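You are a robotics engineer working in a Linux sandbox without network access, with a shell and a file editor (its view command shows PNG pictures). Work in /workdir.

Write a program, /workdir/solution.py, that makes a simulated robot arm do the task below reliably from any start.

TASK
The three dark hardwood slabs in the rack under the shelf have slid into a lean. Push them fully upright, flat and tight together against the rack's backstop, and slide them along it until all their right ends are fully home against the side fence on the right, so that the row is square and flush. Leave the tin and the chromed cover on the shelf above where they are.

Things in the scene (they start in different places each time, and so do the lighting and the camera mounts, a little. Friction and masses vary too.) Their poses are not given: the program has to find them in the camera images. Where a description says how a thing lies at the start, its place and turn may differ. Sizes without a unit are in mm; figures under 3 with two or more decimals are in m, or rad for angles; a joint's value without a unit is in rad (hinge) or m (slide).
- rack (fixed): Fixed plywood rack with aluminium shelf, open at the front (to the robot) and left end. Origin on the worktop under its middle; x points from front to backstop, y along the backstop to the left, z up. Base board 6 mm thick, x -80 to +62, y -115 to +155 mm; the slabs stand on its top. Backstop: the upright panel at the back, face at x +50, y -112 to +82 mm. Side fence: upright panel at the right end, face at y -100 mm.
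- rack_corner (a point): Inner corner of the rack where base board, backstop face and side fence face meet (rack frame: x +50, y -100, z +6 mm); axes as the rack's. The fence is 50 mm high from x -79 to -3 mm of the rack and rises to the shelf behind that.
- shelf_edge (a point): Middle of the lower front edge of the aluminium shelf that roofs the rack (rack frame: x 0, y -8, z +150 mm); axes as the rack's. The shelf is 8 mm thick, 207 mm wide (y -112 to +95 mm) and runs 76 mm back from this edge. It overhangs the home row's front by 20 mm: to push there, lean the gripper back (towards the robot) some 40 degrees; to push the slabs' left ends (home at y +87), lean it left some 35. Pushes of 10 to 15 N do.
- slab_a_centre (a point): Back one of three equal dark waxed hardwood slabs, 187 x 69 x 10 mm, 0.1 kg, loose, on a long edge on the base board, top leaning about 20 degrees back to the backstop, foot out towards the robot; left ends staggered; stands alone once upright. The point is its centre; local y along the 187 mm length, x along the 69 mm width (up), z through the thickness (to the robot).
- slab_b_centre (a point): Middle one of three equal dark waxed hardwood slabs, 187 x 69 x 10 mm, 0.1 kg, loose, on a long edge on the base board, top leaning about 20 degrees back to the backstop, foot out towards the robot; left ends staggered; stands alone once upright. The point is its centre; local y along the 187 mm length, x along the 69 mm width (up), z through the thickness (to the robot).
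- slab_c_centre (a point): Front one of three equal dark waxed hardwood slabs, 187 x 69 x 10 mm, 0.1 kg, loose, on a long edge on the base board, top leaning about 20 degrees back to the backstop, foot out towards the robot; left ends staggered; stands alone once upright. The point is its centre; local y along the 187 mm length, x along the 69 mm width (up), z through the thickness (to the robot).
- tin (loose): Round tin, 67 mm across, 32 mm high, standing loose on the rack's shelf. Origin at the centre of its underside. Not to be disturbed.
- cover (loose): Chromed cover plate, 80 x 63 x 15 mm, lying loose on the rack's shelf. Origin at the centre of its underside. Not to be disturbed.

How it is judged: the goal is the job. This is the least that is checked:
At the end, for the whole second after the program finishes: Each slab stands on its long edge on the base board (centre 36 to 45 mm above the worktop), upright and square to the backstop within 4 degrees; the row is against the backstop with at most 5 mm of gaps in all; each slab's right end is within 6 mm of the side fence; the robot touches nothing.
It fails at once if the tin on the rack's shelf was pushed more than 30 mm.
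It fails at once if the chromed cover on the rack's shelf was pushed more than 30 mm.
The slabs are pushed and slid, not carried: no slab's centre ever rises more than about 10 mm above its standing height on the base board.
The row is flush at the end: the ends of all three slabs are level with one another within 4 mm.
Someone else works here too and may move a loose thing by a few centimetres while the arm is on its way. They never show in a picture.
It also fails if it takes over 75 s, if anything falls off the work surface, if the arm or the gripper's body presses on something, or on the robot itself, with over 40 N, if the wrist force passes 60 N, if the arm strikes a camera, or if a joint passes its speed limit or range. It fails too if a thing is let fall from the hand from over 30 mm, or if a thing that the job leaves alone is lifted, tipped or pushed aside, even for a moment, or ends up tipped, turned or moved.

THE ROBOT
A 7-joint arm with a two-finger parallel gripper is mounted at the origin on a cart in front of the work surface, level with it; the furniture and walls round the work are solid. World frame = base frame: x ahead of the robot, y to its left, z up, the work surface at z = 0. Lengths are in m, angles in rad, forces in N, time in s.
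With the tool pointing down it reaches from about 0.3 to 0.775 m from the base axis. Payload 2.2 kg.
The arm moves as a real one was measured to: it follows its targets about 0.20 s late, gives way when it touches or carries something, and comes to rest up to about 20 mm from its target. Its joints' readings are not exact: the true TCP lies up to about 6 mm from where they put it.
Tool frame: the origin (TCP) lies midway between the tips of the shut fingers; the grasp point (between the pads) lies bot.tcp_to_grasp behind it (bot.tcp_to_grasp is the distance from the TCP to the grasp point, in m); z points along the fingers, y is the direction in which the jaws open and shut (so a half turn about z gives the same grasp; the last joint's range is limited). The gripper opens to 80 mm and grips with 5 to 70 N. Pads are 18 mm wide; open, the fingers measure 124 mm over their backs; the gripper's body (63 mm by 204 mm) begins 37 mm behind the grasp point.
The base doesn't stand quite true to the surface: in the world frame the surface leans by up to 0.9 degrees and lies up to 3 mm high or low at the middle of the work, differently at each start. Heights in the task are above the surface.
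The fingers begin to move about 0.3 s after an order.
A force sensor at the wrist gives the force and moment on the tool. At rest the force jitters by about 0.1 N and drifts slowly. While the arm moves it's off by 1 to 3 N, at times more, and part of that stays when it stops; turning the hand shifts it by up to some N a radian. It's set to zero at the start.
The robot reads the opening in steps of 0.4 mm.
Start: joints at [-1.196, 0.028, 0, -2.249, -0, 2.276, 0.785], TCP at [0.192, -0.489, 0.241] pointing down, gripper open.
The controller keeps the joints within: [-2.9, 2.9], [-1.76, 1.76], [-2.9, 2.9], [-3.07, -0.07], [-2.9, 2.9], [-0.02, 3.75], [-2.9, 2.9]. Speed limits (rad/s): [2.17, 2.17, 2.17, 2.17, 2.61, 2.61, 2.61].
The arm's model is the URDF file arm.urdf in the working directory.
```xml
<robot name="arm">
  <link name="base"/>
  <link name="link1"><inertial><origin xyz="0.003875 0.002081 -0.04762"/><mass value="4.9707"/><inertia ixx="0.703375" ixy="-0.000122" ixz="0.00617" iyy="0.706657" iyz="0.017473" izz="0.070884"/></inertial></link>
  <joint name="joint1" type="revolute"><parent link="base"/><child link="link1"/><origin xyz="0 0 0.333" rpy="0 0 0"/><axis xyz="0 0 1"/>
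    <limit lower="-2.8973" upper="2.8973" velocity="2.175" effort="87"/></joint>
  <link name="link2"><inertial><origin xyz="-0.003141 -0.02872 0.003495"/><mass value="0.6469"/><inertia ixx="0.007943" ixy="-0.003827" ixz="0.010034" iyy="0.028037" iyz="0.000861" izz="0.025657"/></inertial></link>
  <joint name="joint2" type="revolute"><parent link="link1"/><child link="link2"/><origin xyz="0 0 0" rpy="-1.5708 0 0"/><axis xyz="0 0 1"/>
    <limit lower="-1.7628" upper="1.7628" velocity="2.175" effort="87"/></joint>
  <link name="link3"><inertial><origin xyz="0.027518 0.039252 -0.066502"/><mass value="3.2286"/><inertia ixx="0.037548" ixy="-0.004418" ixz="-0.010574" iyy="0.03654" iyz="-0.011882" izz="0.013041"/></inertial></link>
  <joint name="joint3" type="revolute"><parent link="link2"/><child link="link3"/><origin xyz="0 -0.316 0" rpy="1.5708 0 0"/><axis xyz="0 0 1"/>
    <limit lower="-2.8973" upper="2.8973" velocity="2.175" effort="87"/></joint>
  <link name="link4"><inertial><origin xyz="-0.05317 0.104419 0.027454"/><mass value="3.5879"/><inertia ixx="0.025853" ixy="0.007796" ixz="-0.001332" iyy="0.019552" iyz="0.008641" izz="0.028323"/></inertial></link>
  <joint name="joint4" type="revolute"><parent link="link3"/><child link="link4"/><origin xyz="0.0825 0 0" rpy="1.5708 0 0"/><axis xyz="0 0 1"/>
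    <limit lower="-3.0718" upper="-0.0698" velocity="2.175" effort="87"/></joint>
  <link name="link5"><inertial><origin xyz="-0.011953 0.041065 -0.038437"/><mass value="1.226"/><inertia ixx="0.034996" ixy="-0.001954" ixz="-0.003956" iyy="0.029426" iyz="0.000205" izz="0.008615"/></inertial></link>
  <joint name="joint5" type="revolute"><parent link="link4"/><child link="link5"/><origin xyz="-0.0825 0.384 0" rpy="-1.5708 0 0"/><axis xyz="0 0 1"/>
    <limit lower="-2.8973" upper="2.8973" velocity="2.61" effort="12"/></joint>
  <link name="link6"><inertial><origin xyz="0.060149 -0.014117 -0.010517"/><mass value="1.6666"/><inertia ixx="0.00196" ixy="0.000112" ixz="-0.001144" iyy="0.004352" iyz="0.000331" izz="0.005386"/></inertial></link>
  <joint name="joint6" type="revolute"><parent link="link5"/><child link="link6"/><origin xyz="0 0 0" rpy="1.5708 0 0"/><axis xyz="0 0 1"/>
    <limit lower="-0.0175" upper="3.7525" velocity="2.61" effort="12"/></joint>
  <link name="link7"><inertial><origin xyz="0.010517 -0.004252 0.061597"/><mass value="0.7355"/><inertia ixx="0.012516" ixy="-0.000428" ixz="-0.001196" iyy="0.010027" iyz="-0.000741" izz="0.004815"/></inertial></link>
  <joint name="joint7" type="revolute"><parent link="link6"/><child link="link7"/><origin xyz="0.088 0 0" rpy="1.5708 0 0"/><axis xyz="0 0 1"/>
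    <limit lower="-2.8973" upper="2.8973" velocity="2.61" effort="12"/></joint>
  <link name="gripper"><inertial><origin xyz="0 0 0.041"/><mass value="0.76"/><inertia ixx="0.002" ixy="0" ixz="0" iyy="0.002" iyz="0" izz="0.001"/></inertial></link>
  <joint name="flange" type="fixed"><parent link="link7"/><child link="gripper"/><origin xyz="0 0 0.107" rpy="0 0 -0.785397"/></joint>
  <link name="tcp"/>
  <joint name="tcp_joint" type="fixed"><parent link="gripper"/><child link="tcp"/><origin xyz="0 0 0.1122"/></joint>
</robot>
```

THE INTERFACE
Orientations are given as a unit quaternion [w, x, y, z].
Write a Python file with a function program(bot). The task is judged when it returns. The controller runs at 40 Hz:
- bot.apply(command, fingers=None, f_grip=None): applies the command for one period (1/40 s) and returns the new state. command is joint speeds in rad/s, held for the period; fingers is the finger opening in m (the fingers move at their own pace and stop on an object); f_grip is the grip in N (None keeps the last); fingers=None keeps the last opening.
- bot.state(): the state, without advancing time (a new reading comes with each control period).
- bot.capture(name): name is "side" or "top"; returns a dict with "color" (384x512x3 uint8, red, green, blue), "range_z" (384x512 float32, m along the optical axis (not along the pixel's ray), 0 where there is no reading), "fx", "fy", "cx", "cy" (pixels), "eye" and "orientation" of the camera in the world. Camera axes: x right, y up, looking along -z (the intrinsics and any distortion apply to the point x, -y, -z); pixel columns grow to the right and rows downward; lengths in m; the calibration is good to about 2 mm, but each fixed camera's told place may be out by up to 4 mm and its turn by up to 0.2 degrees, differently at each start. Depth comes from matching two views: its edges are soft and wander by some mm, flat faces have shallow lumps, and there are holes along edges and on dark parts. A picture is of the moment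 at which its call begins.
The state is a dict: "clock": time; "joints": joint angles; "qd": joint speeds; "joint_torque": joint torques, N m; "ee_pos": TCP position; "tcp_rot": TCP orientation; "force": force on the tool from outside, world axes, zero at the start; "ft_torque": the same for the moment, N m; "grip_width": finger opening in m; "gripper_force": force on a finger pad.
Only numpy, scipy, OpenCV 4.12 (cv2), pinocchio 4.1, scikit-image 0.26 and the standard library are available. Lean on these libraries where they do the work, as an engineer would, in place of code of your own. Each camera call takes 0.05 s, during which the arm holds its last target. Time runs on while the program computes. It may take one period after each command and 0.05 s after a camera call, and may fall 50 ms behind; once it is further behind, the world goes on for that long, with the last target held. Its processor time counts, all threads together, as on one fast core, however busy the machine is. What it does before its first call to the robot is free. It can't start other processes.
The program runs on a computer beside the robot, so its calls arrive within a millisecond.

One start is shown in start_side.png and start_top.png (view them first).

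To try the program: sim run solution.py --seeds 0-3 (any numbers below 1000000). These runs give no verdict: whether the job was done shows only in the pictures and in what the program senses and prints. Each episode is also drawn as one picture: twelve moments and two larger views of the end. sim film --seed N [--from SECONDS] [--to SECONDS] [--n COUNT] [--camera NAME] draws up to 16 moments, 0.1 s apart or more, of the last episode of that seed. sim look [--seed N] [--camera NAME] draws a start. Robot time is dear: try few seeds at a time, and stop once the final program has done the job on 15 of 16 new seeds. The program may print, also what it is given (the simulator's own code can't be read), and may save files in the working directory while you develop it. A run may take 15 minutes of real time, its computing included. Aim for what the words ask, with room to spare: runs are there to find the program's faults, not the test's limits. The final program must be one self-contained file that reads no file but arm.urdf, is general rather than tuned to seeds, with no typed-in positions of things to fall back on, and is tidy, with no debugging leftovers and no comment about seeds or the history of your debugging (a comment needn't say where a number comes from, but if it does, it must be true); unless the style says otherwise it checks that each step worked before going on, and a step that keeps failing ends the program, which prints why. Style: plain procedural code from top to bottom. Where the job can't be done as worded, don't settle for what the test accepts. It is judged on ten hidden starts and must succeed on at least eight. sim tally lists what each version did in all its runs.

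View /workdir/start_side.png

View /workdir/start_top.png

```bash
cd /workdir; ls -la; sim --help; sim run --help; sim look --help; sim film --help; nproc
```

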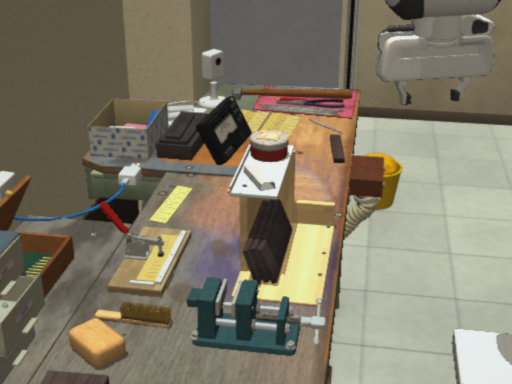

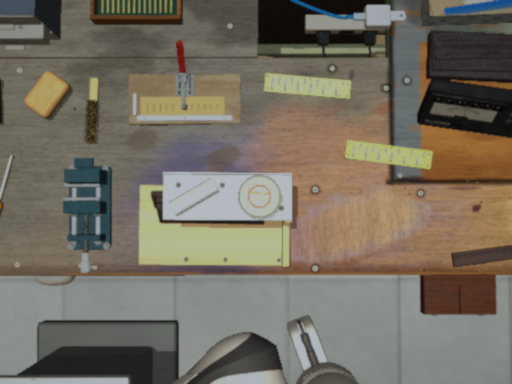

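```text
total 476
drwxr-xr-x  3 agent agent   4096 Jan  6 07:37 .
drwxr-xr-x 23 root  root    4096 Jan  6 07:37 ..
-rw-r--r--  1 agent agent   3571 Jan  1  1970 arm.urdf
drwxr-xr-x  2 agent agent   4096 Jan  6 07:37 pics
-rw-r--r--  1 agent agent 242239 Jan  1  1970 start_side.png
-rw-r--r--  1 agent agent 225280 Jan  1  1970 start_top.png
usage: sim [-h] {run,look,film,tally} ...

positional arguments:
  {run,look,film,tally}

options:
  -h, --help            show this help message and exit
usage: sim run [-h] [--seeds SEEDS] [--film] program

positional arguments:
  program

options:
  -h, --help     show this help message and exit
  --seeds SEEDS
  --film
usage: sim look [-h] [--seed SEED] [--camera CAMERA]

options:
  -h, --help       show this help message and exit
  --seed SEED
  --camera CAMERA
usage: sim film [-h] [--seed SEED] [--from START] [--to STOP] [--n N]
                [--camera CAMERA]

options:
  -h, --help       show this help message and exit
  --seed SEED
  --from START
  --to STOP
  --n N
  --camera CAMERA
4
```

```bash
cd /workdir; mkdir -p data; cat > cap.py <<'E'
import numpy as np, pickle, os, glob
def program(bot):
    d={n:[bot.capture(n) for _ in range(3)] for n in ("side","top")}
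    d['state']=bot.state()
    k=len(glob.glob('/workdir/data/cap*.pkl'))
    import time
    pickle.dump(d,open('/workdir/data/cap%d.pkl'%(time.time_ns()),'wb'))
    for n in ("side","top"): print({k:v for k,v in d[n][0].items() if k not in('color','range_z')})
    print(d['state'],bot.tcp_to_grasp)
E
sim run cap.py --seeds 0-5; ls data pics; python -c "import matplotlib; print('mpl')"
```

```text
seed 0: ran (1.6 s)
  peaks (forces smoothed over 0.04 s; joint_speed as a share of its limit): {'wrist_N': 0.08, 'joint_speed': 0.0}
  printed:
    {'fx': 747.5688885035788, 'fy': 747.5688885035788, 'cx': 253.87937513510167, 'cy': 185.73285587712346, 'eye': array([0.26634615, 0.77794098, 0.68823784]), 'orientation': array([-0.07047656, -0.0534663 ,  0.53269811,  0.84166925])}
    {'fx': 811.9956885146332, 'fy': 811.9956885146332, 'cx': 261.4520224698394, 'cy': 181.52014745795768, 'eye': array([ 0.42068611, -0.3875939 ,  1.42970647]), 'orientation': array([ 0.70811878,  0.02492092, -0.02015353, -0.70536556])}
    {'clock': 0.3, 'joints': array([-1.19609245e+00,  3.15174045e-02,  9.91928676e-05, -2.25277741e+00,
           -1.39221483e-06,  2.27599227e+00,  7.85395431e-01]), 'qd': array([-0.00096304,  0.00148227, -0.00088264, -0.00127756, -0.00017039,
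            0.00020759, -0.00016347]), 'joint_torque': array([-8.61107814e-02, -3.00265995e+01, -5.69868158e-02,  2.18784229e+01,
            4.77200436e-01,  2.60153817e+00,  9.90118968e-03]), 'ee_pos': array([ 0.19143635, -0.48662083,  0.23737515]), 'tcp_rot': array([-0.00233797,  0.82645871, -0.56298203, -0.00343029]), 'force': array([-0.11256654, -0.05711974, -0.06084548]), 'ft_torque': array([-0.00792463,  0.00153761, -0.01290995]), 'gripper_force': 0.0, 'grip_width': 0.08032500000000001} 0.0088
seed 1: ran (1.6 s)
  peaks (forces smoothed over 0.04 s; joint_speed as a share of its limit): {'wrist_N': 0.07, 'joint_speed': 0.0}
  printed:
    {'fx': 747.5688885035788, 'fy': 747.5688885035788, 'cx': 253.87937513510167, 'cy': 185.73285587712346, 'eye': array([0.29238735, 0.78942077, 0.70012023]), 'orientation': array([-0.06933971, -0.04056188,  0.52820738,  0.84530687])}
    {'fx': 811.9956885146332, 'fy': 811.9956885146332, 'cx': 261.4520224698394, 'cy': 181.52014745795768, 'eye': array([ 0.44025576, -0.38593317,  1.42466675]), 'orientation': array([-0.70022555, -0.00651104,  0.01249261,  0.71378269])}
    {'clock': 0.3, 'joints': array([-1.19610428e+00,  3.14947344e-02,  1.14603844e-04, -2.25275826e+00,
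            8.23025302e-06,  2.27599596e+00,  7.85404339e-01]), 'qd': array([-9.05969252e-04, -4.09514343e-04, -1.08083486e-03, -3.18469968e-04,
           -4.60327939e-05,  1.38383176e-03, -8.08442929e-04]), 'joint_torque': array([ 3.66077005e-01, -3.01066602e+01,  3.63056556e-01,  2.18339587e+01,
            4.59834445e-01,  2.57004622e+00,  2.62685369e-02]), 'ee_pos': array([ 0.19144307, -0.48662981,  0.23739557]), 'tcp_rot': array([-0.00232835,  0.82645553, -0.56298687, -0.0034093 ]), 'force': array([-0.19711461, -0.05974441,  0.05834499]), 'ft_torque': array([ 0.00093865, -0.00207662,  0.00240633]), 'gripper_force': 0.0, 'grip_width': 0.08032500000000001} 0.0088
seed 2: ran (1.6 s)
  peaks (forces smoothed over 0.04 s; joint_speed as a share of its limit): {'wrist_N': 0.07, 'joint_speed': 0.0}
  printed:
    {'fx': 747.5688885035788, 'fy': 747.5688885035788, 'cx': 253.87937513510167, 'cy': 185.73285587712346, 'eye': array([0.28637824, 0.77528851, 0.70444668]), 'orientation': array([-0.06783228, -0.05745135,  0.52497879,  0.84646051])}
    {'fx': 811.9956885146332, 'fy': 811.9956885146332, 'cx': 261.4520224698394, 'cy': 181.52014745795768, 'eye': array([ 0.4032553, -0.4087644,  1.4497413]), 'orientation': array([-0.69622238, -0.02709238,  0.01742539,  0.71710303])}
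    {'clock': 0.3, 'joints': array([-1.19610278e+00,  3.15280031e-02,  9.68736216e-05, -2.25277548e+00,
           -7.59450275e-06,  2.27599809e+00,  7.85392207e-01]), 'qd': array([-2.09824687e-03, -1.56318662e-03, -1.10753885e-04, -2.46428501e-03,
            1.71998410e-04, -3.56995283e-04, -3.39960529e-05]), 'joint_torque': array([-1.73381054e-01, -3.00068136e+01, -1.61922764e-01,  2.18798996e+01,
            4.89078229e-01,  2.59370188e+00,  1.19673148e-02]), 'ee_pos': array([ 0.19142994, -0.48662449,  0.23737094]), 'tcp_rot': array([-0.00233682,  0.82645719, -0.56298425, -0.00343279]), 'force': array([ 0.08544305, -0.20316396, -0.02939633]), 'ft_torque': array([ 0.00240553, -0.00623143,  0.00422421]), 'gripper_force': 0.0, 'grip_width': 0.08032500000000001} 0.0088
seed 3: ran (1.6 s)
  peaks (forces smoothed over 0.04 s; joint_speed as a share of its limit): {'wrist_N': 0.06, 'joint_speed': 0.0}
  printed:
    {'fx': 747.5688885035788, 'fy': 747.5688885035788, 'cx': 253.87937513510167, 'cy': 185.73285587712346, 'eye': array([0.25557076, 0.77623636, 0.68895059]), 'orientation': array([-0.0911124 , -0.05098339,  0.52637923,  0.84381522])}
    {'fx': 811.9956885146332, 'fy': 811.9956885146332, 'cx': 261.4520224698394, 'cy': 181.52014745795768, 'eye': array([ 0.40106035, -0.40045909,  1.44237218]), 'orientation': array([-0.7022346 , -0.02484478,  0.01897358,  0.71125896])}
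    {'clock': 0.3, 'joints': array([-1.19606920e+00,  3.14786681e-02,  1.02113112e-04, -2.25278614e+00,
           -4.67488063e-06,  2.27600131e+00,  7.85404921e-01]), 'qd': array([-9.93054206e-05, -1.23937472e-03, -1.38997537e-04, -7.25602287e-04,
            2.12648173e-03,  9.80369215e-04,  1.71919249e-04]), 'joint_torque': array([-4.31196242e-01, -3.02177777e+01, -4.19948784e-01,  2.17873855e+01,
            4.93248035e-01,  2.57213805e+00,  2.23447570e-02]), 'ee_pos': array([ 0.19144954, -0.48661793,  0.23739243]), 'tcp_rot': array([-0.00232592,  0.82646408, -0.56297429, -0.00341487]), 'force': array([-0.10167819,  0.09587156, -0.03003936]), 'ft_torque': array([-0.00241455,  0.00570443, -0.00487541]), 'gripper_force': 0.0, 'grip_width': 0.08032500000000001} 0.0088
seed 4: ran (1.6 s)
  peaks (forces smoothed over 0.04 s; joint_speed as a share of its limit): {'wrist_N': 0.04, 'joint_speed': 0.0}
  printed:
    {'fx': 747.5688885035788, 'fy': 747.5688885035788, 'cx': 253.87937513510167, 'cy': 185.73285587712346, 'eye': array([0.27898473, 0.79265946, 0.70094262]), 'orientation': array([-0.09433137, -0.04040244,  0.53555136,  0.83824458])}
    {'fx': 811.9956885146332, 'fy': 811.9956885146332, 'cx': 261.4520224698394, 'cy': 181.52014745795768, 'eye': array([ 0.43688231, -0.38484071,  1.42501895]), 'orientation': array([-0.69566786, -0.01658154,  0.02403398,  0.71776991])}
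    {'clock': 0.3, 'joints': array([-1.19610011e+00,  3.14940534e-02,  1.04123266e-04, -2.25278018e+00,
           -1.66968421e-06,  2.27597611e+00,  7.85404376e-01]), 'qd': array([-0.0002009 , -0.00109918, -0.00036195, -0.00085601,  0.00050975,
           -0.00074631, -0.00128417]), 'joint_torque': array([  0.27041269, -30.166828  ,   0.29428703,  21.79166237,
             0.47578426,   2.57379555,   0.03843739]), 'ee_pos': array([ 0.19143411, -0.48661908,  0.23738478]), 'tcp_rot': array([-0.00233669,  0.82645549, -0.56298678, -0.00342849]), 'force': array([ 0.16817617, -0.26548836,  0.00872623]), 'ft_torque': array([-0.00600563, -0.00470465,  0.00675889]), 'gripper_force': 0.0, 'grip_width': 0.08032500000000001} 0.0088
seed 5: ran (1.6 s)
  peaks (forces smoothed over 0.04 s; joint_speed as a share of its limit): {'wrist_N': 0.07, 'joint_speed': 0.0}
  printed:
    {'fx': 747.5688885035788, 'fy': 747.5688885035788, 'cx': 253.87937513510167, 'cy': 185.73285587712346, 'eye': array([0.29594388, 0.76994948, 0.69766781]), 'orientation': array([-0.0606055 , -0.04964398,  0.5219719 ,  0.84935728])}
    {'fx': 811.9956885146332, 'fy': 811.9956885146332, 'cx': 261.4520224698394, 'cy': 181.52014745795768, 'eye': array([ 0.39854175, -0.40675509,  1.45002432]), 'orientation': array([-0.69993923, -0.02867313,  0.02179075,  0.71329383])}
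    {'clock': 0.3, 'joints': array([-1.19609341e+00,  3.15204187e-02,  9.76397138e-05, -2.25275704e+00,
           -3.21544725e-06,  2.27599477e+00,  7.85398681e-01]), 'qd': array([ 0.00144335, -0.00120297, -0.00104582,  0.00127944,  0.00120606,
           -0.00168827, -0.00179335]), 'joint_torque': array([-1.14352614e-01, -2.99223625e+01, -1.01718632e-01,  2.19186959e+01,
            4.68127261e-01,  2.59379239e+00,  1.91005734e-02]), 'ee_pos': array([ 0.19143808, -0.48662939,  0.23738256]), 'tcp_rot': array([-0.00233178,  0.82645746, -0.56298394, -0.00342249]), 'force': array([ 0.08172757, -0.08082143, -0.05519239]), 'ft_torque': array([ 3.35183731e-05, -3.94752891e-03,  6.98214828e-03]), 'gripper_force': 0.0, 'grip_width': 0.08032500000000001} 0.0088
6 run
data:
cap1799221065864066206.pkl
cap1799221066054828306.pkl
cap1799221066217635849.pkl
cap1799221066362156860.pkl
cap1799221076509616707.pkl
cap1799221076566521079.pkl

pics:
Traceback (most recent call last):
  File "<string>", line 1, in <module>
    import matplotlib; print('mpl')
    ^^^^^^^^^^^^^^^^^
ModuleNotFoundError: No module named 'matplotlib'
```

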